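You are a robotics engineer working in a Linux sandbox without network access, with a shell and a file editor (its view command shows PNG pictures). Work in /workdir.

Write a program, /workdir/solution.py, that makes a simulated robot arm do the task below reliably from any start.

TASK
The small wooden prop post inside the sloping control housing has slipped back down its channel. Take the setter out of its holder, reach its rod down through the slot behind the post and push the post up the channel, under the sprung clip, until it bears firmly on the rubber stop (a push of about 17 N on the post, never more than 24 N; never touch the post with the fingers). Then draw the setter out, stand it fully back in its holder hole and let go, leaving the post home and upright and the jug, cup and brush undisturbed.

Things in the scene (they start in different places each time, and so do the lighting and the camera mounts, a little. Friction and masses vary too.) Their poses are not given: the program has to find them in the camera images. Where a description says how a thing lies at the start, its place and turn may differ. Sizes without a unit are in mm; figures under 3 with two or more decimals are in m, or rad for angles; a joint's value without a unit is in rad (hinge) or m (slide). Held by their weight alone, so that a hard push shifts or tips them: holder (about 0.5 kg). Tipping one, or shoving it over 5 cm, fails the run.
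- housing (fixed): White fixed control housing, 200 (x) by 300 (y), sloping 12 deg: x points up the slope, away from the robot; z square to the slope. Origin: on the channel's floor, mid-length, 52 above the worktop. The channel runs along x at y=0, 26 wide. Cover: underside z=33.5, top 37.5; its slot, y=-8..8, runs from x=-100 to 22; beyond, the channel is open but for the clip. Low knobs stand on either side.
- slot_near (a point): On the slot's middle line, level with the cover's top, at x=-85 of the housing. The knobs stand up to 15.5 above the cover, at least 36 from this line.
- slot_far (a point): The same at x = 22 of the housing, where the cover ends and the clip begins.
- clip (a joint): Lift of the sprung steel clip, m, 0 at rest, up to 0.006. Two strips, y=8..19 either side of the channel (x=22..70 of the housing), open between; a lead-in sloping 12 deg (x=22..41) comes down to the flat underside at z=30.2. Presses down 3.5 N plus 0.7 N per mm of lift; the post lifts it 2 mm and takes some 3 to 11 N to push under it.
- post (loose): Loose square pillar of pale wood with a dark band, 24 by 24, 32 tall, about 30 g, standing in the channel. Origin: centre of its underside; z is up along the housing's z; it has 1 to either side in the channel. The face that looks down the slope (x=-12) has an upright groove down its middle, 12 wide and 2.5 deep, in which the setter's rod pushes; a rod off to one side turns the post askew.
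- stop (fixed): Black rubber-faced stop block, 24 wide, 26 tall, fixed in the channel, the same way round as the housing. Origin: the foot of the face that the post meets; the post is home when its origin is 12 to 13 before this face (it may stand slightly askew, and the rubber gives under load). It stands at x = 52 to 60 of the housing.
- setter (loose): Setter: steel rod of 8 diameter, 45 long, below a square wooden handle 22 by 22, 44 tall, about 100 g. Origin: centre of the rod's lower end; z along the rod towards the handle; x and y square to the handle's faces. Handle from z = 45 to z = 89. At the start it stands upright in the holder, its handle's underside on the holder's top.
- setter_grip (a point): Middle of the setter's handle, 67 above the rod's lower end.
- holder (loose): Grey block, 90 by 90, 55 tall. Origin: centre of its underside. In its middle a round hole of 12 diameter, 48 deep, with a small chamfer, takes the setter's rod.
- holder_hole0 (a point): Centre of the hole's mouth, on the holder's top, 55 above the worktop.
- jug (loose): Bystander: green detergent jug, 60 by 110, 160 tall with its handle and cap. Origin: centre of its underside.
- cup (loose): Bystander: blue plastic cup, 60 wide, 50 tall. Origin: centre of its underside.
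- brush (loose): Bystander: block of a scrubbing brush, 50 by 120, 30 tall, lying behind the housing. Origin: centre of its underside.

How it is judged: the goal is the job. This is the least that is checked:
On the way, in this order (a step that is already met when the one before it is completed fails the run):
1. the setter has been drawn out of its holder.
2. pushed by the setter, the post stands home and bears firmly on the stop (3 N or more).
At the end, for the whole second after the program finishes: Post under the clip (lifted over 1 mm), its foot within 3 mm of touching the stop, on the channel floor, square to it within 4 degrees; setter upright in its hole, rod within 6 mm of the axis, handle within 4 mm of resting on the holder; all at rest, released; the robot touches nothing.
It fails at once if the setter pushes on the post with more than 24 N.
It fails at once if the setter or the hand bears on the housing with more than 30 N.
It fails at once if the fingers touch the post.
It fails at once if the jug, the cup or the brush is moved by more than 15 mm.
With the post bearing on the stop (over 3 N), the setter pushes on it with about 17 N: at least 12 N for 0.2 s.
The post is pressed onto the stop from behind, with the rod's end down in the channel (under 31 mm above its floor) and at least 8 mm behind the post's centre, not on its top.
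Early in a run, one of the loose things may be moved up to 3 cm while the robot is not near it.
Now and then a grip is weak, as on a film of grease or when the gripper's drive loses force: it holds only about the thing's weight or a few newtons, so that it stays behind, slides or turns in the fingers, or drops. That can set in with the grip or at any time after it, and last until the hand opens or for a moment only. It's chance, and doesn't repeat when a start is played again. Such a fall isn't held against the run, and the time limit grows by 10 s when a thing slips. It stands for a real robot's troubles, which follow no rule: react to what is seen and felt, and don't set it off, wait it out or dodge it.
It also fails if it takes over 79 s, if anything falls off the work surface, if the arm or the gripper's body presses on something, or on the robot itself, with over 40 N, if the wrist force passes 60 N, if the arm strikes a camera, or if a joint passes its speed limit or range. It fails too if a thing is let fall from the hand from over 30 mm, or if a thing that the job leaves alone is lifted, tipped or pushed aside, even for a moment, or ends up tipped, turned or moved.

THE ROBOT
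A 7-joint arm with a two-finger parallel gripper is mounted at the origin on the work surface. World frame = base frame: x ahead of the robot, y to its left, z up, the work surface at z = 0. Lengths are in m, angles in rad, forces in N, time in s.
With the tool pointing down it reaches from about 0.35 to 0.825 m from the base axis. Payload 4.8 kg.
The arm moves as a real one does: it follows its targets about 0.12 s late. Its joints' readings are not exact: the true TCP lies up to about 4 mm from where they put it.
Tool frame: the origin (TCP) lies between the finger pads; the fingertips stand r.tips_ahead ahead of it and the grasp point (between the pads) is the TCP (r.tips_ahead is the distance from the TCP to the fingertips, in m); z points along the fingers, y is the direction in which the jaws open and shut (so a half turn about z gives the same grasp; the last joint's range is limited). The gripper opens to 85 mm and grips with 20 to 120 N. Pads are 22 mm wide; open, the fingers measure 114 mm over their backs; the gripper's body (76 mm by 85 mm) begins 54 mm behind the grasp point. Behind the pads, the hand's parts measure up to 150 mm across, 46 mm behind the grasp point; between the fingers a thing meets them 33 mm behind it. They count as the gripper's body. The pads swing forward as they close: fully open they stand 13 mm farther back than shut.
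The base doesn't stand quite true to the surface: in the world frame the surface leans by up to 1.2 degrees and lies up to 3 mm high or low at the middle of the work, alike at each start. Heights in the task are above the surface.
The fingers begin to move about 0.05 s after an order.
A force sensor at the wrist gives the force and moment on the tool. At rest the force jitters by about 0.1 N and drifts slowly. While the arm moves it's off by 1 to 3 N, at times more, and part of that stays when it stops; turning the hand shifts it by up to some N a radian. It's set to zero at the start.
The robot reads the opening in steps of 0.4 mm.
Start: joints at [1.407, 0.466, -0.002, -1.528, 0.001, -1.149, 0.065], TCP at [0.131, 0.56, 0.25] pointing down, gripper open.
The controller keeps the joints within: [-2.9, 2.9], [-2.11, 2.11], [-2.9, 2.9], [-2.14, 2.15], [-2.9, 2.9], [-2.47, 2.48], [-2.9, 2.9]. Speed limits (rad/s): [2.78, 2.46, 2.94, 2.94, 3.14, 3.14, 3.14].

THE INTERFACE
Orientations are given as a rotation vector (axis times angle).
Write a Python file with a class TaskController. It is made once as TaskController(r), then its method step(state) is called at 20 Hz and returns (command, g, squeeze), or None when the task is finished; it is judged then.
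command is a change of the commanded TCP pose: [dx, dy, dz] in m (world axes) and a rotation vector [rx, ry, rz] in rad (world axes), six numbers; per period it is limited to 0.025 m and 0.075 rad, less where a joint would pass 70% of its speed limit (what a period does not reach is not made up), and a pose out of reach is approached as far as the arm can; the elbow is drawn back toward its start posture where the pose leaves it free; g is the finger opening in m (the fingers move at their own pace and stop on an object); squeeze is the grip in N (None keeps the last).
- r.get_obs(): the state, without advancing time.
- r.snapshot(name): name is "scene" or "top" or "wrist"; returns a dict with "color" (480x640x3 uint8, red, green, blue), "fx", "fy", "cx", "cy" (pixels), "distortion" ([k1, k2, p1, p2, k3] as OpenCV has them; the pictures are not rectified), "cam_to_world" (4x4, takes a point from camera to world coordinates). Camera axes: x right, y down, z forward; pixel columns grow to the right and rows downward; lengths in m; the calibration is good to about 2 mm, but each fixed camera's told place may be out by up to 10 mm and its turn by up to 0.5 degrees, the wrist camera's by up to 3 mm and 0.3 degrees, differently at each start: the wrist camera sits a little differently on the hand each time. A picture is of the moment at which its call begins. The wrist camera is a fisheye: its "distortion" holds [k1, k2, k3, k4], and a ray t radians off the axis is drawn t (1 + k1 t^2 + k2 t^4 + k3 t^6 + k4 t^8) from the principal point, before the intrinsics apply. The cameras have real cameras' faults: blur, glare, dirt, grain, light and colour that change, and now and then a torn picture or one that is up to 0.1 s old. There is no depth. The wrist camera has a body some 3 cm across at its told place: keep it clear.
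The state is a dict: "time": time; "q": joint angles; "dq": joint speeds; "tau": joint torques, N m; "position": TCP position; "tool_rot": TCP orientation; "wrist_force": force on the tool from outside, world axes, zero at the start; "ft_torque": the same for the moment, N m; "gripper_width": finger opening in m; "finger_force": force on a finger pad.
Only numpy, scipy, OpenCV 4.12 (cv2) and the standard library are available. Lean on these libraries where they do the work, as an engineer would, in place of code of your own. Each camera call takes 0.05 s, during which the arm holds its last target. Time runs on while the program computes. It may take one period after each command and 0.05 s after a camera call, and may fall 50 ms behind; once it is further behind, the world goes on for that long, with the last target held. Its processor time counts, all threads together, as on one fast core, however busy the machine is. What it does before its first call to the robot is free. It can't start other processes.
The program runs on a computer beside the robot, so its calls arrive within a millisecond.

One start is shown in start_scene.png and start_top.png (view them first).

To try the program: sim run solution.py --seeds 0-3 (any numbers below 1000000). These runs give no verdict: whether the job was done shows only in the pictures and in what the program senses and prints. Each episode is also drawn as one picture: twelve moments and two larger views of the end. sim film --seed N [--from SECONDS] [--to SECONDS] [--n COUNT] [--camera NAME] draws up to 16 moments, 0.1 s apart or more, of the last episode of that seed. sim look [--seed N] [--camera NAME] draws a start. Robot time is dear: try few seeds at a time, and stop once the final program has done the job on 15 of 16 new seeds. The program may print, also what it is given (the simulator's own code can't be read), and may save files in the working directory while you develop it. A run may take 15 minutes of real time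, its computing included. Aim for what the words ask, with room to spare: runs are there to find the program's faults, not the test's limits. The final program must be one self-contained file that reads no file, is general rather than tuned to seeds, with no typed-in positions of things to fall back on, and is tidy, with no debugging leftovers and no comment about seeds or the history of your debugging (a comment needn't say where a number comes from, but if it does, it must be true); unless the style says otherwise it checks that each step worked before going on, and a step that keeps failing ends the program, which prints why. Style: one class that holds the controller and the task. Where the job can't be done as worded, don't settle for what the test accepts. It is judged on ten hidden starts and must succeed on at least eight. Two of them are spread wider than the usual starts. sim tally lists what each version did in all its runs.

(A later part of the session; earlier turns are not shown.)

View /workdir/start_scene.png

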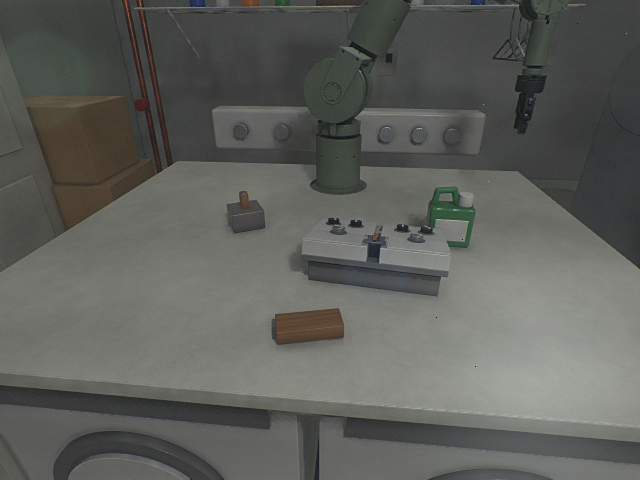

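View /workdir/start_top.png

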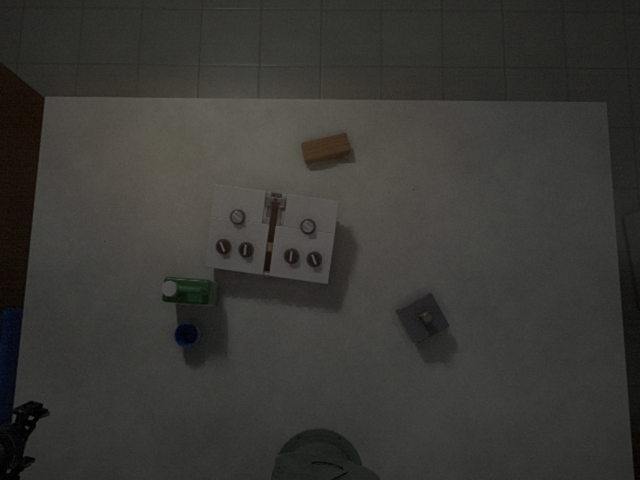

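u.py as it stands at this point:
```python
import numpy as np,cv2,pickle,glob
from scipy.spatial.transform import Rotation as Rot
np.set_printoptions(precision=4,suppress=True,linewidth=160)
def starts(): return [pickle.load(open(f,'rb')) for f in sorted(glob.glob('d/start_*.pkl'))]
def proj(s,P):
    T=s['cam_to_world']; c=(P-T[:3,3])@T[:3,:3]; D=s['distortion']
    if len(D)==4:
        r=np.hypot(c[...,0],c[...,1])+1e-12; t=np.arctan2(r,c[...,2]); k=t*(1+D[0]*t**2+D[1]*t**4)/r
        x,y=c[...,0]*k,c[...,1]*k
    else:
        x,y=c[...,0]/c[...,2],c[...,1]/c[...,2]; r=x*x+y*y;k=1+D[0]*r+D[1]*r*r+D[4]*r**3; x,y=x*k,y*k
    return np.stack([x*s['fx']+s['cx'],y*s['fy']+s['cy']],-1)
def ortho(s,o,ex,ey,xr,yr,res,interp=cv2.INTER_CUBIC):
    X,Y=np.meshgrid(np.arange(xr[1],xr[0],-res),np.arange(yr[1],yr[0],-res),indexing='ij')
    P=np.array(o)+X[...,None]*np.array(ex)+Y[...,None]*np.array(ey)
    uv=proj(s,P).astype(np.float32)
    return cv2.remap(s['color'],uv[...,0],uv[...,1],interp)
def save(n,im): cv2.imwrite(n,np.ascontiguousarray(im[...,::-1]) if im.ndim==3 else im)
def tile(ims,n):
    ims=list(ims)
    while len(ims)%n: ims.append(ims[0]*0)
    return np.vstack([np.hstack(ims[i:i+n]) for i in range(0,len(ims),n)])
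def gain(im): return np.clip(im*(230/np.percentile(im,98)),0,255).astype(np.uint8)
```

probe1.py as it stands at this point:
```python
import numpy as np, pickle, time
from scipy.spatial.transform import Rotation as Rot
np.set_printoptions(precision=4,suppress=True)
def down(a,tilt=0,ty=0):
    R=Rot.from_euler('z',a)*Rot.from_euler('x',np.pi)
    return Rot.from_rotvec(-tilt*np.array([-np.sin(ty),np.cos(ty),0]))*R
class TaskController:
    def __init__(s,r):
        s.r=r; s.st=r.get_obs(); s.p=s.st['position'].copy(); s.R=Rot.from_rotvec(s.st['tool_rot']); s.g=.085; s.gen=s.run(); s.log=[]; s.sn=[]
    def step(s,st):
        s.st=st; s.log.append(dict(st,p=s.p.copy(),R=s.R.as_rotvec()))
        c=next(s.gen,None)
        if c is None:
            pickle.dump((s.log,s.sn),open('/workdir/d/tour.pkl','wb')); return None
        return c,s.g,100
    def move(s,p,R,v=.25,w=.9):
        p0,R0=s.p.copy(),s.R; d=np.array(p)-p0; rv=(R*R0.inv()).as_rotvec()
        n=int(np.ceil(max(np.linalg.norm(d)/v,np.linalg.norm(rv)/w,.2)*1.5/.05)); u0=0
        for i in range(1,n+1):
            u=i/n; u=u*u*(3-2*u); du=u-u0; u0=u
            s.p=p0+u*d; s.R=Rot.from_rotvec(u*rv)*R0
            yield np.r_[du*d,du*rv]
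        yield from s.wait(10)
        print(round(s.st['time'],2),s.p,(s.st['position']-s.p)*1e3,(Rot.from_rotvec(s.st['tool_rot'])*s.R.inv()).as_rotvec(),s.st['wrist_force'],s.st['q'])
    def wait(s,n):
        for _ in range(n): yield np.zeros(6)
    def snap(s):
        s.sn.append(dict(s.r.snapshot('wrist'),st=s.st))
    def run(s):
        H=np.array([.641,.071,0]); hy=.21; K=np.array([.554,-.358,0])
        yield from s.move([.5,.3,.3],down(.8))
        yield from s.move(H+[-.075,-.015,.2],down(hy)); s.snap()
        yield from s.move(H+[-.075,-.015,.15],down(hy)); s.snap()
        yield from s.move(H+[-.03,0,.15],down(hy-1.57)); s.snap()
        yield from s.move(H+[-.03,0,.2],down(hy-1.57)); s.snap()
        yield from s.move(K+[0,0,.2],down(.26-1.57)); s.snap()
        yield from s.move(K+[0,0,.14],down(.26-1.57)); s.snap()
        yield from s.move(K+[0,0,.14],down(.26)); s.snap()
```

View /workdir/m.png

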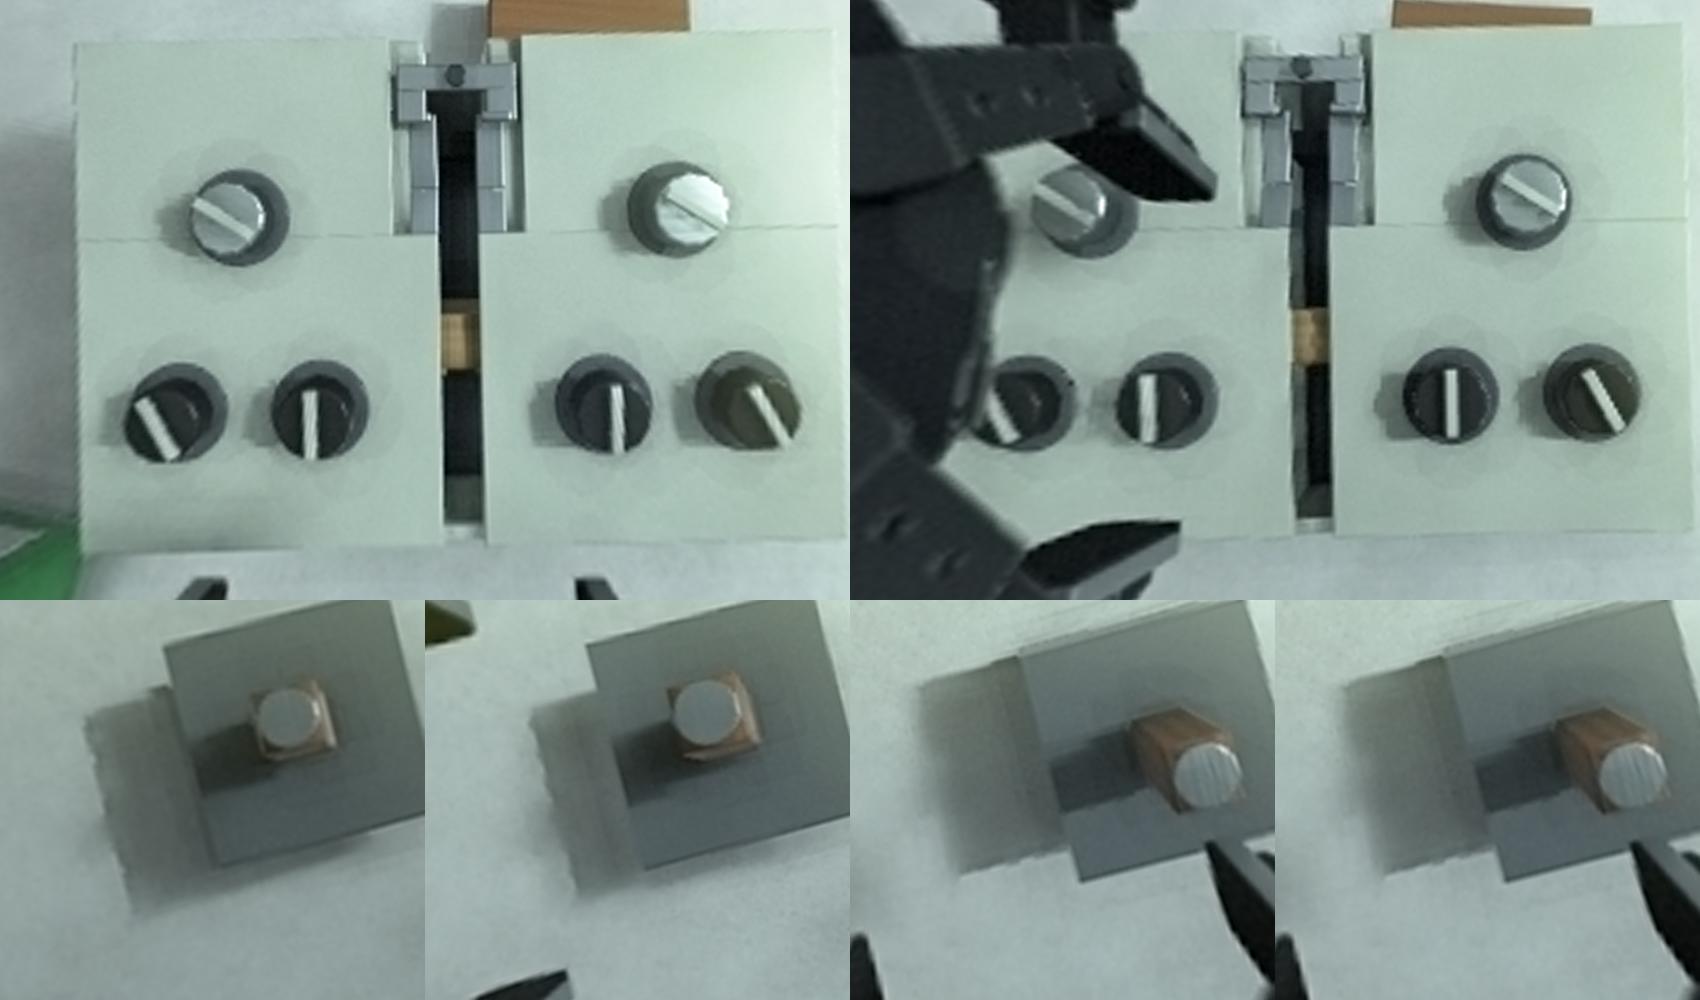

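```bash
cd /workdir; cat >> u.py <<'E'
def plot(name,t,panels,W=1500,H=220):
    out=[];t=np.array(t)
    for lab,Y in panels:
        Y=np.array(Y,float).reshape(len(t),-1); im=np.full((H,W,3),255,np.uint8); lo,hi=np.nanmin(Y),np.nanmax(Y); hi+=1e-9
        X=(60+(t-t[0])/(t[-1]-t[0])*(W-70))
        for v in np.linspace(lo,hi,5):
            y=int(H-15-(v-lo)/(hi-lo)*(H-30)); cv2.line(im,(60,y),(W,y),(220,)*3); cv2.putText(im,f'{v:.3g}',(0,y+4),0,.4,(0,0,0))
        for s in np.arange(np.ceil(t[0]),t[-1],max(1,int((t[-1]-t[0])/25))):
            x=int(60+(s-t[0])/(t[-1]-t[0])*(W-70)); cv2.line(im,(x,0),(x,H),(230,)*3); cv2.putText(im,f'{s:.0f}',(x,H-2),0,.4,(0,0,0))
        for k in range(Y.shape[1]):
            cv2.polylines(im,[np.c_[X,H-15-(Y[:,k]-lo)/(hi-lo)*(H-30)].astype(np.int32)],False,[(220,0,0),(0,160,0),(0,0,255),(0,0,0),(200,0,200),(0,180,180),(180,180,0)][k%7],1,cv2.LINE_AA)
        cv2.putText(im,lab,(70,14),0,.5,(0,0,0)); out.append(im)
    save(name,np.vstack(out))
E
python3 -c "
from u import *
l,sn=pickle.load(open('d/tour.pkl','rb'))
g=lambda k:np.array([s[k] for s in l])
plot('m.png',g('time'),[('err mm',np.clip((g('position')-g('p'))*1e3,-6,6)),('F',g('wrist_force')),('M',g('ft_torque')),('dq',g('dq'))])
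save('m2.png',cv2.resize(np.hstack([sn[5]['color'][240:340,220:400],starts()[5]['wrist'][0]['color'][240:340,220:400]]),None,fx=5,fy=5,interpolation=cv2.INTER_CUBIC))
"
```

View /workdir/m.png

View /workdir/m2.png

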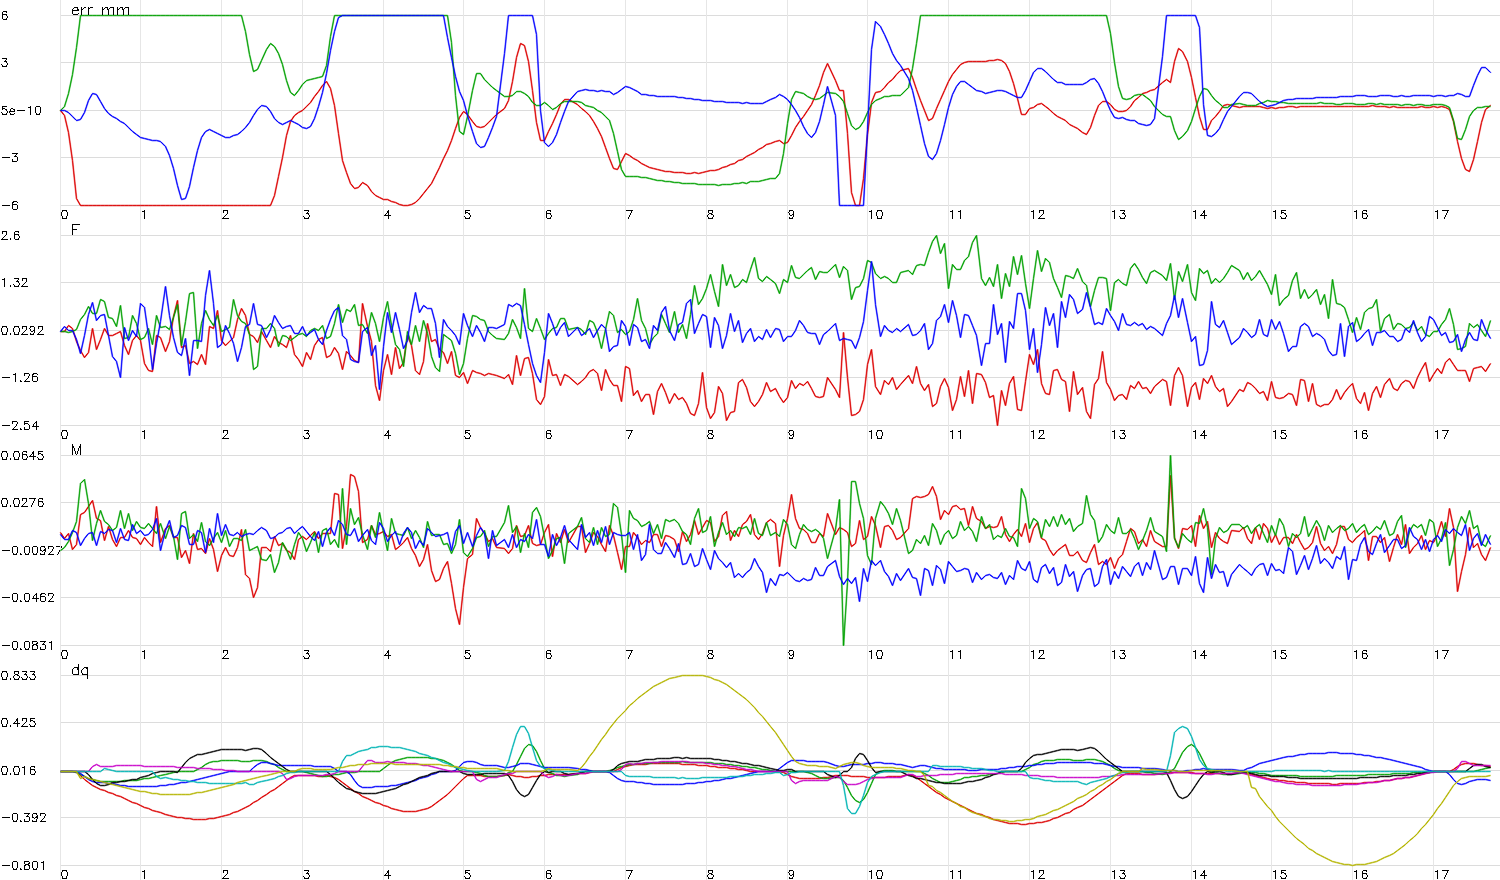

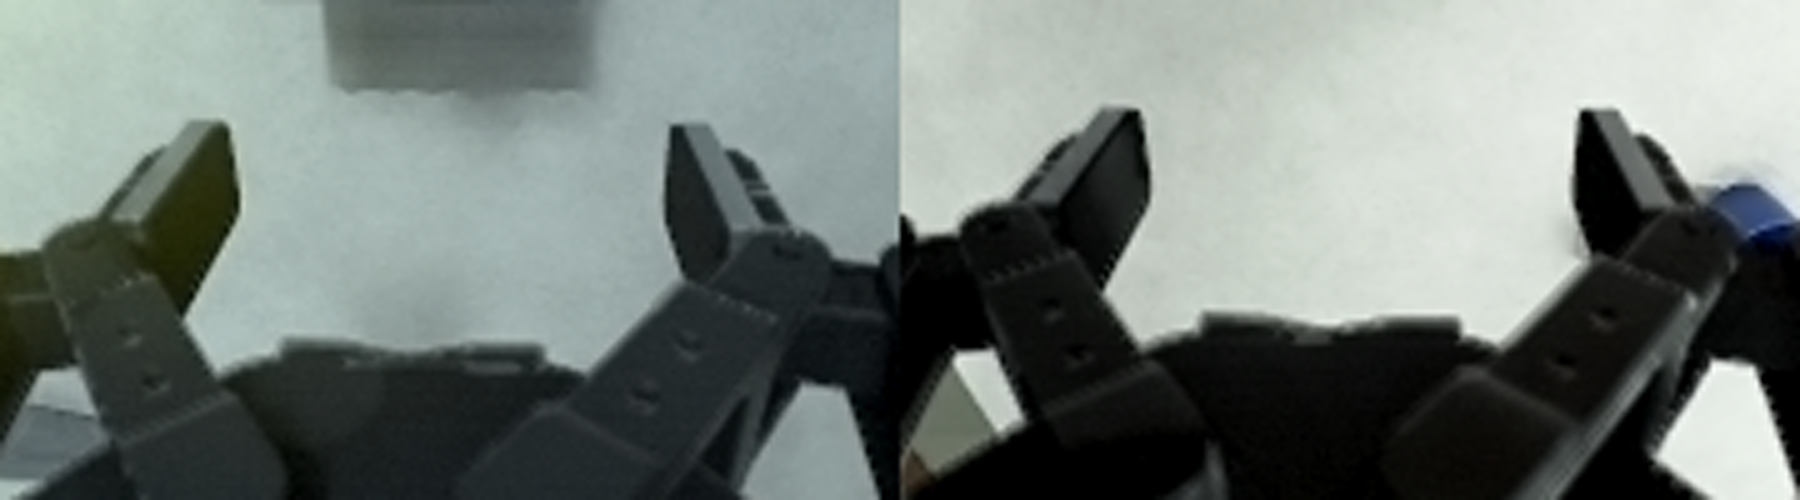

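```bash
cd /workdir; cat > vis.py <<'E'
from types import SimpleNamespace

import cv2
import numpy as np
from scipy.optimize import least_squares
from scipy.spatial.transform import Rotation

MM = 0.001
EX, EY, EZ = np.eye(3)

# Housing, in its own frame.
SLOPE = np.radians(12)
FLOOR_HEIGHT = 52 * MM
COVER_TOP = 37.5 * MM
SLOT_HALF = 8 * MM
KNOB_RADIUS = 19 * MM
KNOBS = [(x * MM, side * y * MM) for x, y in ((-45, 55), (-45, 110), (30, 85)) for side in (1, -1)]
POST_HALF, POST_TOP, GROOVE_DEPTH = 12 * MM, 32 * MM, 2.5 * MM

# Holder and setter.
HOLDER_HALF, HOLDER_TOP = 45 * MM, 55 * MM
ROD_RADIUS, ROD_LENGTH = 4 * MM, 45 * MM
HANDLE_HALF, GRIP_HEIGHT, SETTER_LENGTH = 11 * MM, 67 * MM, 89 * MM
CAP_RADIUS = 9.5 * MM

# Hand.
PAD_HALF, PAD_SWING, FULL_OPEN = 11 * MM, 13 * MM, 85 * MM


class TaskController:
    # ---------------------------------------------------------------- geometry

    @staticmethod
    def pose(position=(0, 0, 0), rotvec=(0, 0, 0)):
        """4x4 transform from a position and a rotation vector."""
        T = np.eye(4)
        T[:3, :3] = cv2.Rodrigues(np.array(rotvec, float))[0]
        T[:3, 3] = position
        return T

    @staticmethod
    def apply(T, points):
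        return np.asarray(points) @ T[:3, :3].T + T[:3, 3]

    @staticmethod
    def yaw_of(T):
        return np.arctan2(T[1, 0], T[0, 0])

    # ------------------------------------------------------------ image tools

    def make_view(self, shots, tool=None):
        shot = shots[len(shots) // 2]
        color = np.sort([s["color"] for s in shots], axis=0)[len(shots) // 2].astype(np.float32)
        K = np.array([[shot["fx"], 0, shot["cx"]], [0, shot["fy"], shot["cy"]], [0, 0, 1]])
        color += 0.04 * color[::8, ::8].mean() + 2
        log = cv2.log(color)
        view = SimpleNamespace(K=K, D=np.array(shot["distortion"], float), T=shot["cam_to_world"], log=log,
                               grey=cv2.log(cv2.transform(color, np.full((1, 3), 1 / 3))), tool=tool)
        view.wood = log[..., 0] - (log[..., 1] + log[..., 2]) / 2
        view.lens = cv2.fisheye if len(view.D) == 4 else cv2
        return view

    def project(self, view, points):
        local = (np.asarray(points) - view.T[:3, 3]) @ view.T[:3, :3]
        return view.lens.projectPoints(local[None], np.zeros(3), np.zeros(3), view.K, view.D)[0].reshape(-1, 2)

    def flatten(self, view, image, plane, half, res):
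        """Resample an image on the x-y plane of a frame: columns along x, rows along y, origin in the middle."""
        n = np.round(np.broadcast_to(half, 2) / res).astype(int)
        to_camera = (np.linalg.inv(view.T) @ plane)[:3, [0, 1, 3]]
        to_plane = np.array([[res, 0, -n[0] * res], [0, res, -n[1] * res], [0, 0, 1]])
        maps = view.lens.initUndistortRectifyMap(view.K, view.D, np.linalg.inv(to_camera @ to_plane), np.eye(3),
                                                 tuple(int(k) for k in 2 * n + 1), cv2.CV_32FC1)
        return cv2.remap(image, *maps, cv2.INTER_LINEAR, borderMode=cv2.BORDER_REPLICATE)

    @staticmethod
    def stencil(inside, yaw, half, res):
        """Picture of the shape inside(x, y), turned by yaw, laid out as by flatten."""
        axis = np.arange(-round(half / res), round(half / res) + 1) * res
        x, y = np.meshgrid(axis, axis)
        c, s = np.cos(yaw), np.sin(yaw)
        return cv2.GaussianBlur(inside(c * x + s * y, c * y - s * x).astype(np.float32), (0, 0), 0.8)

    def best_match(self, score_map, yaws, plane, res):
        """Highest peak of score_map(yaw) over all yaws, as (score, pose in the plane)."""
        best = (-np.inf, None)
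        for yaw in yaws:
            scores = score_map(yaw)
            _, peak, _, at = cv2.minMaxLoc(scores)
            if peak > best[0]:
                offset = (np.array(at) - (np.array(scores.shape[::-1]) - 1) / 2) * res
                best = (peak, plane @ self.pose([*offset, 0], yaw * EZ))
        return best

    @staticmethod
    def line(a, b, outward, n):
        """Edge samples: rows of position, direction along the edge, and direction to its brighter side."""
        a, b = np.array(a, float), np.array(b, float)
        along = (b - a) / np.linalg.norm(b - a)
        return np.hstack([np.linspace(a, b, n), np.tile(along, (n, 1)), np.tile(outward, (n, 1))])

    def find_edges(self, view, image, T, edges, reach, min_step):
        """Search across each edge sample for a rise in the image; returns found, pixels, pixel normals."""
        at, ahead, beside = self.project(view, self.apply(T, np.vstack(
            [edges[:, :3], edges[:, :3] + MM * edges[:, 3:6], edges[:, :3] + MM * edges[:, 6:]]))).reshape(3, -1, 2)
        along = (ahead - at) / np.linalg.norm(ahead - at, axis=1, keepdims=True)
        normal = along[:, ::-1] * [1, -1]
        normal *= np.sign(np.sum(normal * (beside - at), axis=1, keepdims=True))
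        steps = np.arange(-reach - 1, reach + 1.01, 0.25)
        profile = 0
        for shift in (-1, 0, 1):
            grid = ((at + shift * along)[:, None] + steps[:, None] * normal[:, None]).astype(np.float32)
            profile = profile + cv2.remap(image, grid, None, cv2.INTER_CUBIC, borderMode=cv2.BORDER_REPLICATE) / 3
        rise = cv2.blur(profile[:, 6:] - profile[:, :-6], (3, 1))
        steps = steps[3:-3]
        peak = np.argmax(rise * np.exp(-0.5 * (steps / (1.2 * reach)) ** 2), axis=1).clip(1, len(steps) - 2)
        rows = np.arange(len(edges))
        left, top, right = (rise[rows, peak + k] for k in (-1, 0, 1))
        offset = steps[peak] + 0.25 * np.clip((right - left) / np.maximum(4 * top - 2 * (left + right), 1e-6), -2, 2)
        return (top > min_step) & (abs(offset) < reach), at + offset[:, None] * normal, normal

    def fit_edges(self, T, sigma, sights, reaches, min_step=0.06):
        """Refine the pose T so that model edges fall on image edges.

        sigma is the prior spread of the six pose parameters in T's own axes (0 holds one fixed), and sights
        lists (view, image, edge samples). Returns the pose and the share of samples that fit.
        """
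        sigma = np.array(sigma, float)
        free = sigma > 0

        def moved(z):
            x = np.zeros(6)
            x[free] = z * sigma[free]
            return T @ self.pose(x[:3], x[3:])

        def misses(z):
            P = moved(z)
            return np.concatenate([found * np.sum((self.project(view, self.apply(P, edges[:, :3])) - at) * normal, 1)
                                   for (view, _, edges), (found, at, normal) in zip(sights, matches)])

        def cost(z):
            miss = misses(z) / 0.5
            return np.r_[np.sign(miss) * np.sqrt(np.log1p(miss ** 2)), z]

        z = np.zeros(free.sum())
        for reach in reaches:
            matches = [self.find_edges(view, image, moved(z), edges, reach, min_step) for view, image, edges in sights]
            z = least_squares(cost, z, method="lm", ftol=1e-3, xtol=1e-3, max_nfev=60).x
        found = np.concatenate([m[0] for m in matches])
        self.dbg = (sights, matches, moved(z))
        return moved(z), np.mean(found & (abs(misses(z)) < 0.8))

    # -------------------------------------------------------------- perception

    def mount_error(self, views):
        """Shift, in tool axes, of the wrist camera from its told place, from where it sees the open pads."""
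        tip = self.tips_ahead - PAD_SWING
        edges = []
        for side in (1, -1):
            y = side * FULL_OPEN / 2
            edges += [self.line((-8 * MM, y, tip), (8 * MM, y, tip), -side * EY, 8),
                      self.line((-PAD_HALF, y, tip - 4 * MM), (-PAD_HALF, y, tip - 24 * MM), -side * EY, 8),
                      self.line((PAD_HALF, y + side * 2 * MM, tip), (PAD_HALF, y + side * 5 * MM, tip), EX, 4)]
        in_tool = [SimpleNamespace(**{**vars(v), "T": np.linalg.inv(v.tool) @ v.T}) for v in views]
        T, share = self.fit_edges(np.eye(4), [2 * MM] * 3 + [0] * 3,
                                  [(v, np.exp(v.grey - np.median(v.grey[200:300, 280:360])), np.vstack(edges)) for v in in_tool], (6, 3, 2))
        return -T[:3, 3], share

    def spot_housing(self, view, centre, half, yaws):
        """Rough housing pose from the pattern of its dark knobs and slot."""
        res = 3 * MM
        plane = self.pose([*centre[:2], FLOOR_HEIGHT + COVER_TOP])
        flat = self.flatten(view, view.grey, plane, np.add(half, 0.138), res)
        dark = cv2.morphologyEx(flat, cv2.MORPH_BLACKHAT, np.ones((17, 17), np.uint8))

        def pattern(x, y):
            knobs = [np.hypot(x - kx, y - ky) < KNOB_RADIUS for kx, ky in KNOBS]
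            return np.any(knobs[:4], axis=0) + 0.5 * np.any(knobs[4:], axis=0) + (abs(y) < SLOT_HALF) * (abs(x) < 0.09)

        score, T = self.best_match(
            lambda yaw: cv2.matchTemplate(dark, self.stencil(pattern, yaw, 0.138, res), cv2.TM_CCOEFF_NORMED),
            yaws, plane, res)
        return T @ self.pose(rotvec=-SLOPE * EY) @ self.pose(-COVER_TOP * EZ), score

    def fit_housing(self, views, T, sigma, reaches):
        """Housing pose from the edges of the slot and of the knobs' skirts."""
        sights = []
        for view in views:
            eye = self.apply(np.linalg.inv(T), view.T[:3, 3])
            edges = [self.line((-0.09, side * SLOT_HALF, COVER_TOP), (0.018, side * SLOT_HALF, COVER_TOP), side * EY, 24)
                     for side in (1, -1) if side * eye[1] > -0.02]
            turn = np.linspace(0, 2 * np.pi, 24, endpoint=False)
            out = np.c_[np.cos(turn), np.sin(turn), 0 * turn]
            for knob in KNOBS:
                centre = np.array([*knob, COVER_TOP + 0.5 * MM])
                ring = np.hstack([centre + KNOB_RADIUS * out, np.cross(EZ, out), out])
                edges.append(ring[out @ (eye - centre) > -0.2 * (eye - centre)[2]])
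            sights.append((view, np.exp(view.grey), self.unhidden(view, T, np.vstack(edges))))
            sights[-1] = (view, self.linear(view, T), sights[-1][2])
        return self.fit_edges(T, sigma, sights, reaches)

    def linear(self, view, T):
        """Brightness relative to the bright surfaces around the origin of T."""
        return np.exp(view.grey - np.percentile(self.flatten(view, view.grey, T, 0.08, 5 * MM), 75))

    def unhidden(self, view, T, edges):
        """The edge samples that the hand doesn't cover."""
        ray = self.apply(np.linalg.inv(view.tool) @ T, edges[:, :3]) - self.apply(np.linalg.inv(view.tool), view.T[:3, 3])
        return edges[-ray[:, 0] < 0.42 * ray[:, 2]]

    def spot_holder(self, view, centre, half, housing):
        """Rough holder pose: a dark grey square with four edges, clear of the housing."""
        res, margin = 3 * MM, 0.072
        plane = self.pose([*centre[:2], HOLDER_TOP])
        flat = self.flatten(view, view.log, plane, np.add(half, margin), res)
        grey = cv2.GaussianBlur(flat.mean(axis=2), (0, 0), 0.8)
        tint = cv2.blur(flat - flat.mean(axis=2, keepdims=True), (3, 3))
        tint = np.linalg.norm(tint - np.median(tint[::4, ::4], axis=(0, 1)), axis=2)
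        dark = cv2.morphologyEx(grey, cv2.MORPH_BLACKHAT, np.ones((55, 55), np.uint8))
        weight = cv2.blur(np.minimum(dark, 0.8), (23, 23)) * np.exp(-(cv2.blur(tint, (23, 23)) / 0.25) ** 2)
        local = np.linalg.inv(plane) @ housing
        outline = self.apply(local, [(x * 0.12, y * 0.17, COVER_TOP) for x, y in ((1, 1), (1, -1), (-1, -1), (-1, 1))])
        cv2.fillConvexPoly(weight, (outline[:, :2] / res + np.array(grey.shape[::-1]) // 2).astype(np.int32), 0)
        n = round(margin / res)
        weight = weight[n:-n, n:-n]

        def slopes(image):
            return np.dstack([cv2.Sobel(image, cv2.CV_32F, 1, 0), cv2.Sobel(image, cv2.CV_32F, 0, 1)])

        edges = slopes(grey)
        edges /= np.linalg.norm(edges, axis=2, keepdims=True) + 0.4

        def score_map(yaw):
            square = slopes(self.stencil(lambda x, y: np.maximum(abs(x), abs(y)) > HOLDER_HALF, yaw, margin, res))
            return weight * cv2.matchTemplate(edges, square / np.linalg.norm(square, axis=2).sum(), cv2.TM_CCORR)

        score, T = self.best_match(score_map, np.radians(np.arange(0, 90, 6)), plane, res)
        return T, score

    def fit_holder(self, views, T, sigma, reaches):
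        """Pose of the holder's top face (origin in the hole's mouth) from the edges that stand against the worktop."""
        sights = []
        for view in views:
            eye = self.apply(np.linalg.inv(T), view.T[:3, 3])
            edges = []
            for out in (EX, EY, -EX, -EY):
                along = 0.85 * HOLDER_HALF * np.cross(EZ, out)
                middle = HOLDER_HALF * out - (HOLDER_TOP * EZ if eye @ out > HOLDER_HALF else 0)
                edges.append(self.line(middle - along, middle + along, out, 20))
            sights.append((view, self.linear(view, T), self.unhidden(view, T, np.vstack(edges))))
        return self.fit_edges(T, sigma, sights, reaches, min_step=0.025)
E
cat > t1.py <<'E'
from u import *
from vis import *
import time
c=TaskController(); c.tips_ahead=.019
def show(c,name=None,scale=3,crop=None):
    sights,matches,T=c.dbg; out=[]
    for (v,im,e),(f,at,n) in zip(sights,matches):
        col=np.exp(v.log); p=c.project(v,c.apply(T,e[:,:3])); 
        ctr=((p.max(0)+p.min(0))/2).astype(int); h=crop or 100
        x0,y0=np.clip(ctr-h,0,[640-2*h,480-2*h]); col=col[y0:y0+2*h,x0:x0+2*h]
        col=cv2.resize(gain(col),None,fx=scale,fy=scale,interpolation=cv2.INTER_CUBIC)
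        for q,ff,a in zip(p,f,at):
            cv2.circle(col,tuple(((q-[x0,y0]+.5)*scale).astype(int)),1,(0,255,0) if ff and np.linalg.norm(q-a)<1 else (255,0,0),-1)
        out.append(col)
    return out
if __name__=='__main__':
  ims=[]
  for d in starts():
    t=time.time(); v=c.make_view(d['top']); t1=time.time()
    H,s=c.spot_housing(v,(.6,0),(.2,.25),np.radians(np.arange(-39,40,3))); t2=time.time()
    K,s2=c.spot_holder(v,(.5,0),(.32,.6),H); t3=time.time()
    w=c.make_view(d['wrist'],c.pose(d['obs']['position'],d['obs']['tool_rot']))
    e,sh=c.mount_error([w]); ims+=show(c,crop=60,scale=4)
    print(H[:3,3],round(c.yaw_of(H),2),round(s,2),K[:2,3],round(c.yaw_of(K),2),round(s2,2),e*1e3,sh,np.diff([t,t1,t2,t3,time.time()]))
  l,sn=pickle.load(open('d/tour.pkl','rb'))
  V=[c.make_view([s],c.pose(s['st']['position'],s['st']['tool_rot'])) for s in sn]
  for v in V: print(c.mount_error([v]))
  e=c.mount_error(V[4:])[0]
  for v in V: v.T=v.T.copy(); v.T[:3,3]+=v.tool[:3,:3]@e
  im2=[]
  for vs in ([V[0]],[V[1]],[V[2]],[V[3]],V[:2],V[:4]):
    t=time.time();H,s=c.spot_housing(vs[0],(.64,.07),.04,.21+np.radians([-4,-2,0,2,4]))
    H,sh=c.fit_housing(vs,H,[.005,.005,.008,.015,.015,.03],(6,3,2)); print(s,H[:3,3],Rot.from_matrix(H[:3,:3]).as_euler('ZYX',degrees=True),sh,time.time()-t)
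    if len(vs)==1: im2+=show(c,crop=120,scale=2)
  for vs in ([V[4]],[V[5]],[V[6]],V[4:6],V[4:]):
    t=time.time();K,s=c.spot_holder(vs[0],(.554,-.36),.07,H)
    K,sh=c.fit_holder(vs,K,[.005,.005,.008,.01,.01,.06],(6,3,2)); print(s,K[:3,3],Rot.from_matrix(K[:3,:3]).as_euler('ZYX',degrees=True),sh,time.time()-t)
    if len(vs)==1: im2+=show(c,crop=60,scale=4)
  save('m.png',tile(im2+ims[:5],4))
E
python3 t1.py
```

View /workdir/m.png

```text
[0.6466 0.0736 0.0528] 0.21 0.73 [ 0.554 -0.363] 0.21 0.24 [0.3434 1.1004 3.0078] 0.775 [0.0392 0.0541 0.1541 0.0237]
[0.5415 0.007  0.0528] -0.26 0.78 [0.419 0.12 ] 1.36 0.16 [ 1.7222 -1.6959  4.2729] 0.9 [0.0256 0.0489 0.1774 0.0168]
[ 0.6526 -0.0286  0.0528] -0.21 0.8 [0.443 0.318] 0.21 0.32 [ 1.4426 -1.261   2.2337] 0.775 [0.0238 0.0516 0.1729 0.0156]
[ 0.5988 -0.0956  0.0528] 0.05 0.82 [ 0.455 -0.198] 0.0 0.21 [-0.7659 -0.9222  3.7117] 0.775 [0.0219 0.0482 0.1556 0.0168]
[ 0.6558 -0.0368  0.0528] -0.1 0.79 [0.434 0.387] 0.52 0.19 [-2.1231 -1.5563  1.4567] 0.975 [0.0249 0.0471 0.1556 0.0181]
[ 0.6496 -0.0256  0.0528] -0.21 0.79 [0.596 0.288] 0.31 0.27 [-0.2332 -0.8276  0.6302] 0.95 [0.0218 0.0537 0.1667 0.0169]
[0.6468 0.0806 0.0528] -0.05 0.78 [0.425 0.381] 0.42 0.22 [ 0.0989 -1.8056  4.7938] 0.95 [0.0203 0.0459 0.1493 0.0161]
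[ 0.6527 -0.0522  0.0528] -0.16 0.78 [ 0.374 -0.348] 1.05 0.3 [-0.3392  0.0358  3.1215] 0.775 [0.0192 0.0462 0.1569 0.0186]
[0.5597 0.0942 0.0528] 0.16 0.82 [0.401 0.33 ] 0.1 0.26 [-0.07    0.2108  3.0385] 0.775 [0.0237 0.049  0.1579 0.0157]
[ 0.5118 -0.0802  0.0528] 0.1 0.82 [ 0.347 -0.378] 0.21 0.21 [-0.0433 -2.0798  3.4773] 0.975 [0.0203 0.0509 0.1588 0.0155]
[ 0.6315 -0.068   0.0528] -0.26 0.79 [0.329 0.348] 1.26 0.22 [ 2.2719 -1.6409  1.7818] 1.0 [0.0201 0.0486 0.1549 0.0155]
[0.5687 0.0138 0.0528] -0.16 0.81 [ 0.398 -0.378] 0.0 0.19 [1.2678 0.9497 1.6537] 0.85 [0.0207 0.0486 0.1612 0.0147]
(array([0.001 , 0.0011, 0.0026]), np.float64(0.825))
(array([0.0009, 0.0011, 0.0026]), np.float64(0.775))
(array([0.0015, 0.0011, 0.0028]), np.float64(0.975))
(array([0.001 , 0.0012, 0.0025]), np.float64(0.75))
(array([0.0013, 0.0012, 0.0025]), np.float64(0.925))
(array([0.001 , 0.0011, 0.0025]), np.float64(0.825))
(array([0.0007, 0.0011, 0.0023]), np.float64(0.775))
0.722420334815979 [0.6561 0.0594 0.0542] [ 13.1161 -11.7376   0.1738] 1.0 0.023475170135498047
0.6414280533790588 [0.6562 0.0593 0.054 ] [ 13.1419 -11.6865   0.0782] 1.0 0.023651838302612305
0.5125789046287537 [0.6562 0.0588 0.0543] [ 13.1786 -11.6726  -0.0396] 1.0 0.021261930465698242
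0.5585149526596069 [0.6564 0.059  0.0545] [ 13.1209 -11.8357   0.1495] 1.0 0.01979970932006836
0.722420334815979 [0.6561 0.0593 0.054 ] [ 13.1314 -11.6374   0.1147] 1.0 0.03343939781188965
0.722420334815979 [0.6563 0.0592 0.0541] [ 13.1387 -11.8653   0.1287] 1.0 0.04337573051452637
0.30231183767318726 [ 0.5813 -0.4079  0.0617] [14.7782  0.1296  0.0611] 0.75 0.041667938232421875
0.3485438823699951 [ 0.5814 -0.4082  0.0609] [14.7914 -0.1301 -0.1699] 0.9125 0.030988216400146484
0.2869017720222473 [ 0.57   -0.3659  0.0573] [14.4959  0.0703  0.0165] 0.49056603773584906 0.034052133560180664
0.30231183767318726 [ 0.5814 -0.4081  0.0611] [14.8263 -0.1112 -0.1888] 0.88125 0.03963780403137207
0.30231183767318726 [ 0.5814 -0.4081  0.0613] [14.771   0.3903 -0.1703] 0.8625592417061612 0.046616315841674805
```

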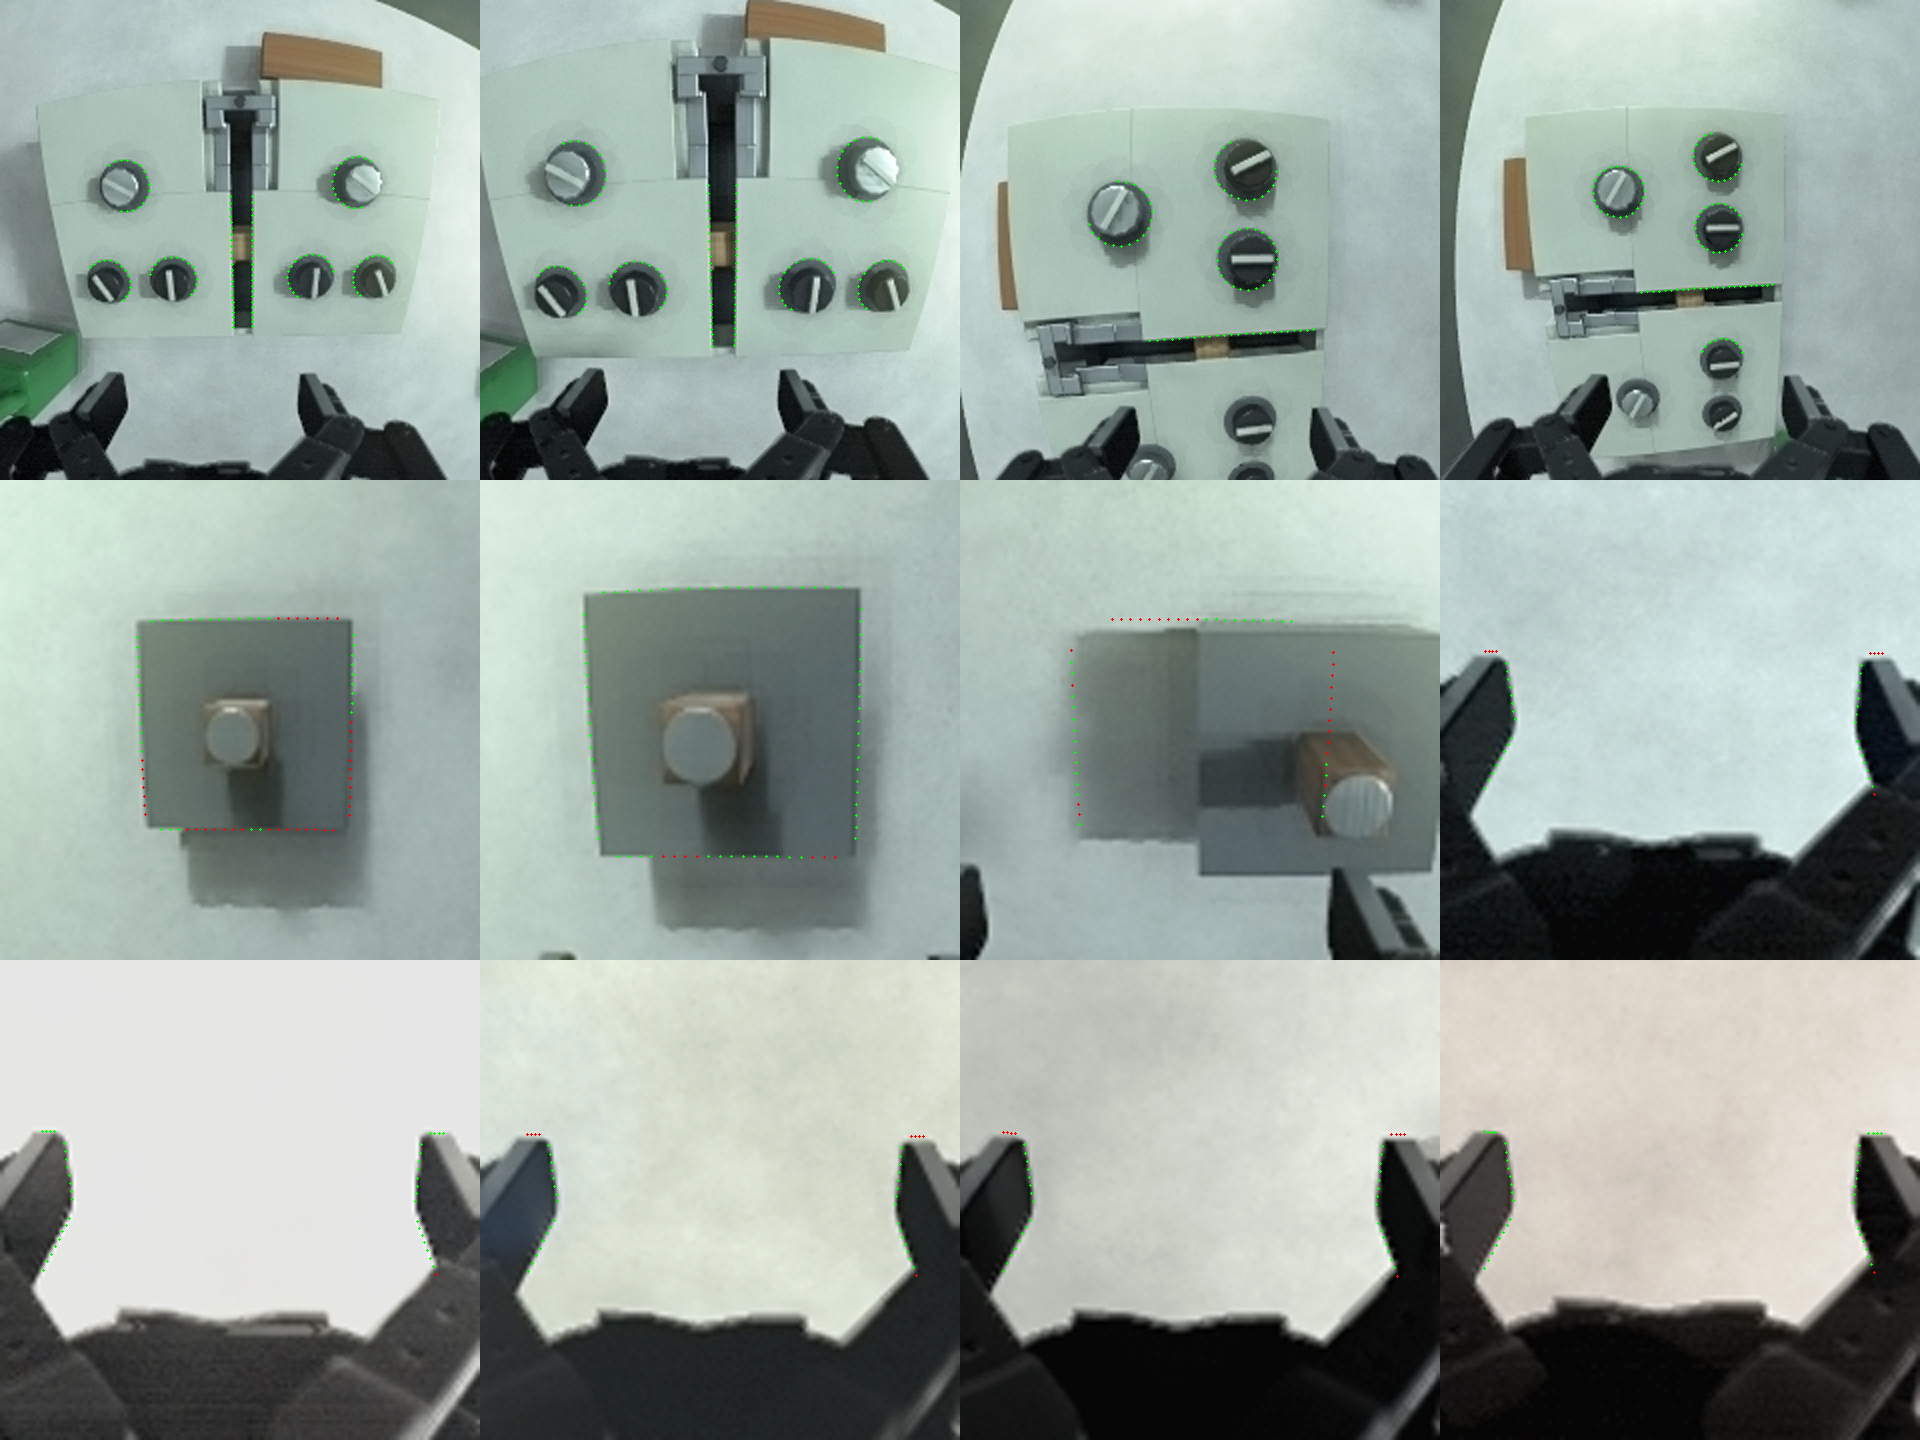

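```bash
cd /workdir; python3 - <<'E'
s=open('vis.py').read()
s=s.replace('''        n = round(margin / res)
        weight = weight[n:-n, n:-n]
''','''        if filled:
            mark = self.flatten(view, view.wood, plane @ self.pose(HANDLE_HALF * 2 * EZ), np.add(half, margin), res)
        else:
            mark = -grey
        mark = cv2.GaussianBlur(mark, (0, 0), 2.5 if filled else 1) - cv2.GaussianBlur(mark, (0, 0), 7 if filled else 4)
        weight *= np.clip(cv2.dilate(mark, np.ones((3, 3), np.uint8)) / 0.1, 0.1, 1)
        n = round(margin / res)
        weight = weight[n:-n, n:-n]
''').replace("def spot_holder(self, view, centre, half, housing):","def spot_holder(self, view, centre, half, housing, filled=True):")
s+='''
    def handle_edges(self, view, T):
        """Outline of the handle as the view sees it."""
        eye = self.apply(np.linalg.inv(T), view.T[:3, 3]) - GRIP_HEIGHT * EZ
        half = np.array([HANDLE_HALF, HANDLE_HALF, SETTER_LENGTH - GRIP_HEIGHT])
        edges = []
        for axis in range(3):
            along = 0.85 * half[axis] * np.eye(3)[axis]
            for a in np.outer((1, -1), np.eye(3)[axis - 1]):
                for b in np.outer((1, -1), np.eye(3)[axis - 2]):
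                    if (eye @ a > half[axis - 1]) != (eye @ b > half[axis - 2]):
                        middle = (a + b) * half + GRIP_HEIGHT * EZ
                        edges.append(self.line(middle - along, middle + along, a + b, 12 if axis == 2 else 8))
        return np.vstack(edges)

    def fit_standing_setter(self, views, holder):
        """Pose of the setter in its hole, trying the whole range of turns."""
        fits = []
        for yaw in np.radians([0, 22.5, 45, 67.5]):
            T = holder @ self.pose(-ROD_LENGTH * EZ, yaw * EZ)
            sights = [(v, -v.wood, self.handle_edges(v, T)) for v in views]
            fits.append(self.fit_edges(T, [MM, MM, 0, 0, 0, 0.3], sights, (4, 2), min_step=0.03)+(self.dbg,))
        print([(round(np.degrees(self.yaw_of(f[0])),1),round(f[1],2)) for f in fits])
        b = max(fits, key=lambda fit: fit[1]); self.dbg=b[2]
        return b[:2]
'''
open('vis.py','w').write(s)
s=open('t1.py').read()
s=s.replace("    if len(vs)==1: im2+=show(c,crop=60,scale=4)","    S,sh=c.fit_standing_setter(vs,K); print('  setter',S[:3,3]-K[:3,3])\n    if len(vs)==1: im2+=show(c,crop=30,scale=8)")
s=s.replace("tile(im2+ims[:5],4)","tile(im2[4:],3)")
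open('t1.py','w').write(s)
E
python3 t1.py
```

View /workdir/m.png

```text
[0.6466 0.0736 0.0528] 0.21 0.73 [ 0.575 -0.39 ] 0.21 0.17 [0.3434 1.1004 3.0078] 0.775 [0.0395 0.0861 0.1815 0.0274]
[0.5415 0.007  0.0528] -0.26 0.78 [0.437 0.27 ] 0.0 0.12 [ 1.7222 -1.6959  4.2729] 0.9 [0.0251 0.047  0.1692 0.016 ]
[ 0.6526 -0.0286  0.0528] -0.21 0.8 [0.443 0.315] 0.31 0.31 [ 1.4426 -1.261   2.2337] 0.775 [0.0224 0.0486 0.1594 0.0176]
[ 0.5988 -0.0956  0.0528] 0.05 0.82 [ 0.479 -0.345] 0.21 0.19 [-0.7659 -0.9222  3.7117] 0.775 [0.022  0.0485 0.165  0.017 ]
[ 0.6558 -0.0368  0.0528] -0.1 0.79 [0.452 0.393] 0.42 0.16 [-2.1231 -1.5563  1.4567] 0.975 [0.0243 0.0517 0.1678 0.0169]
[ 0.6496 -0.0256  0.0528] -0.21 0.79 [0.596 0.288] 0.31 0.27 [-0.2332 -0.8276  0.6302] 0.95 [0.019  0.0475 0.1585 0.0134]
[0.6468 0.0806 0.0528] -0.05 0.78 [0.497 0.414] 0.42 0.21 [ 0.0989 -1.8056  4.7938] 0.95 [0.0213 0.0503 0.1751 0.0155]
[ 0.6527 -0.0522  0.0528] -0.16 0.78 [ 0.374 -0.348] 1.05 0.3 [-0.3392  0.0358  3.1215] 0.775 [0.0204 0.053  0.1706 0.0166]
[0.5597 0.0942 0.0528] 0.16 0.82 [0.464 0.333] 0.0 0.25 [-0.07    0.2108  3.0385] 0.775 [0.0219 0.0507 0.1617 0.0153]
[ 0.5118 -0.0802  0.0528] 0.1 0.82 [ 0.356 -0.399] 0.42 0.14 [-0.0433 -2.0798  3.4773] 0.975 [0.0208 0.0481 0.1692 0.0169]
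[ 0.6315 -0.068   0.0528] -0.26 0.79 [0.332 0.348] 1.26 0.2 [ 2.2719 -1.6409  1.7818] 1.0 [0.0216 0.0491 0.1765 0.0154]
[0.5687 0.0138 0.0528] -0.16 0.81 [ 0.398 -0.378] 0.0 0.19 [1.2678 0.9497 1.6537] 0.85 [0.0203 0.0486 0.1611 0.0136]
(array([0.001 , 0.0011, 0.0026]), np.float64(0.825))
(array([0.0009, 0.0011, 0.0026]), np.float64(0.775))
(array([0.0015, 0.0011, 0.0028]), np.float64(0.975))
(array([0.001 , 0.0012, 0.0025]), np.float64(0.75))
(array([0.0013, 0.0012, 0.0025]), np.float64(0.925))
(array([0.001 , 0.0011, 0.0025]), np.float64(0.825))
(array([0.0007, 0.0011, 0.0023]), np.float64(0.775))
0.722420334815979 [0.6561 0.0594 0.0542] [ 13.1161 -11.7376   0.1738] 1.0 0.023770570755004883
0.6414280533790588 [0.6562 0.0593 0.054 ] [ 13.1419 -11.6865   0.0782] 1.0 0.022623777389526367
0.5125789046287537 [0.6562 0.0588 0.0543] [ 13.1786 -11.6726  -0.0396] 1.0 0.023394107818603516
0.5585149526596069 [0.6564 0.059  0.0545] [ 13.1209 -11.8357   0.1495] 1.0 0.021050214767456055
0.722420334815979 [0.6561 0.0593 0.054 ] [ 13.1314 -11.6374   0.1147] 1.0 0.03095412254333496
0.722420334815979 [0.6563 0.0592 0.0541] [ 13.1387 -11.8653   0.1287] 1.0 0.04574179649353027
0.15929436683654785 [ 0.5812 -0.408   0.0619] [14.8924  0.0307  0.074 ] 0.85 0.03909707069396973
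[(np.float64(15.2), np.float64(0.66)), (np.float64(20.9), np.float64(0.66)), (np.float64(81.9), np.float64(0.55)), (np.float64(103.0), np.float64(0.64))]
  setter [ 0.0003 -0.002  -0.045 ]
0.23201200366020203 [ 0.5814 -0.4082  0.0609] [14.8152 -0.1358 -0.1553] 0.9125 0.033960819244384766
[(np.float64(12.6), np.float64(0.7)), (np.float64(24.9), np.float64(0.55)), (np.float64(72.1), np.float64(0.41)), (np.float64(98.9), np.float64(0.71))]
  setter [-0.0008 -0.0009 -0.045 ]
0.25354406237602234 [ 0.5811 -0.4089  0.0596] [14.3459  0.1674  0.0399] 0.7636363636363637 0.0357213020324707
[(np.float64(10.6), np.float64(0.66)), (np.float64(29.4), np.float64(0.55)), (np.float64(47.5), np.float64(0.27)), (np.float64(80.5), np.float64(0.57))]
  setter [-0.0018  0.0001 -0.045 ]
0.15929436683654785 [ 0.5814 -0.4082  0.0611] [14.8287 -0.1117 -0.1788] 0.88125 0.040883541107177734
[(np.float64(14.6), np.float64(0.68)), (np.float64(21.1), np.float64(0.62)), (np.float64(77.8), np.float64(0.38)), (np.float64(101.3), np.float64(0.66))]
  setter [ 0.0001 -0.0015 -0.045 ]
0.15929436683654785 [ 0.5814 -0.4082  0.0613] [14.7763  0.3971 -0.1697] 0.8632075471698113 0.04525446891784668
[(np.float64(8.8), np.float64(0.56)), (np.float64(24.8), np.float64(0.49)), (np.float64(68.0), np.float64(0.3)), (np.float64(99.1), np.float64(0.58))]
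  setter [-0.0014 -0.0013 -0.045 ]
```

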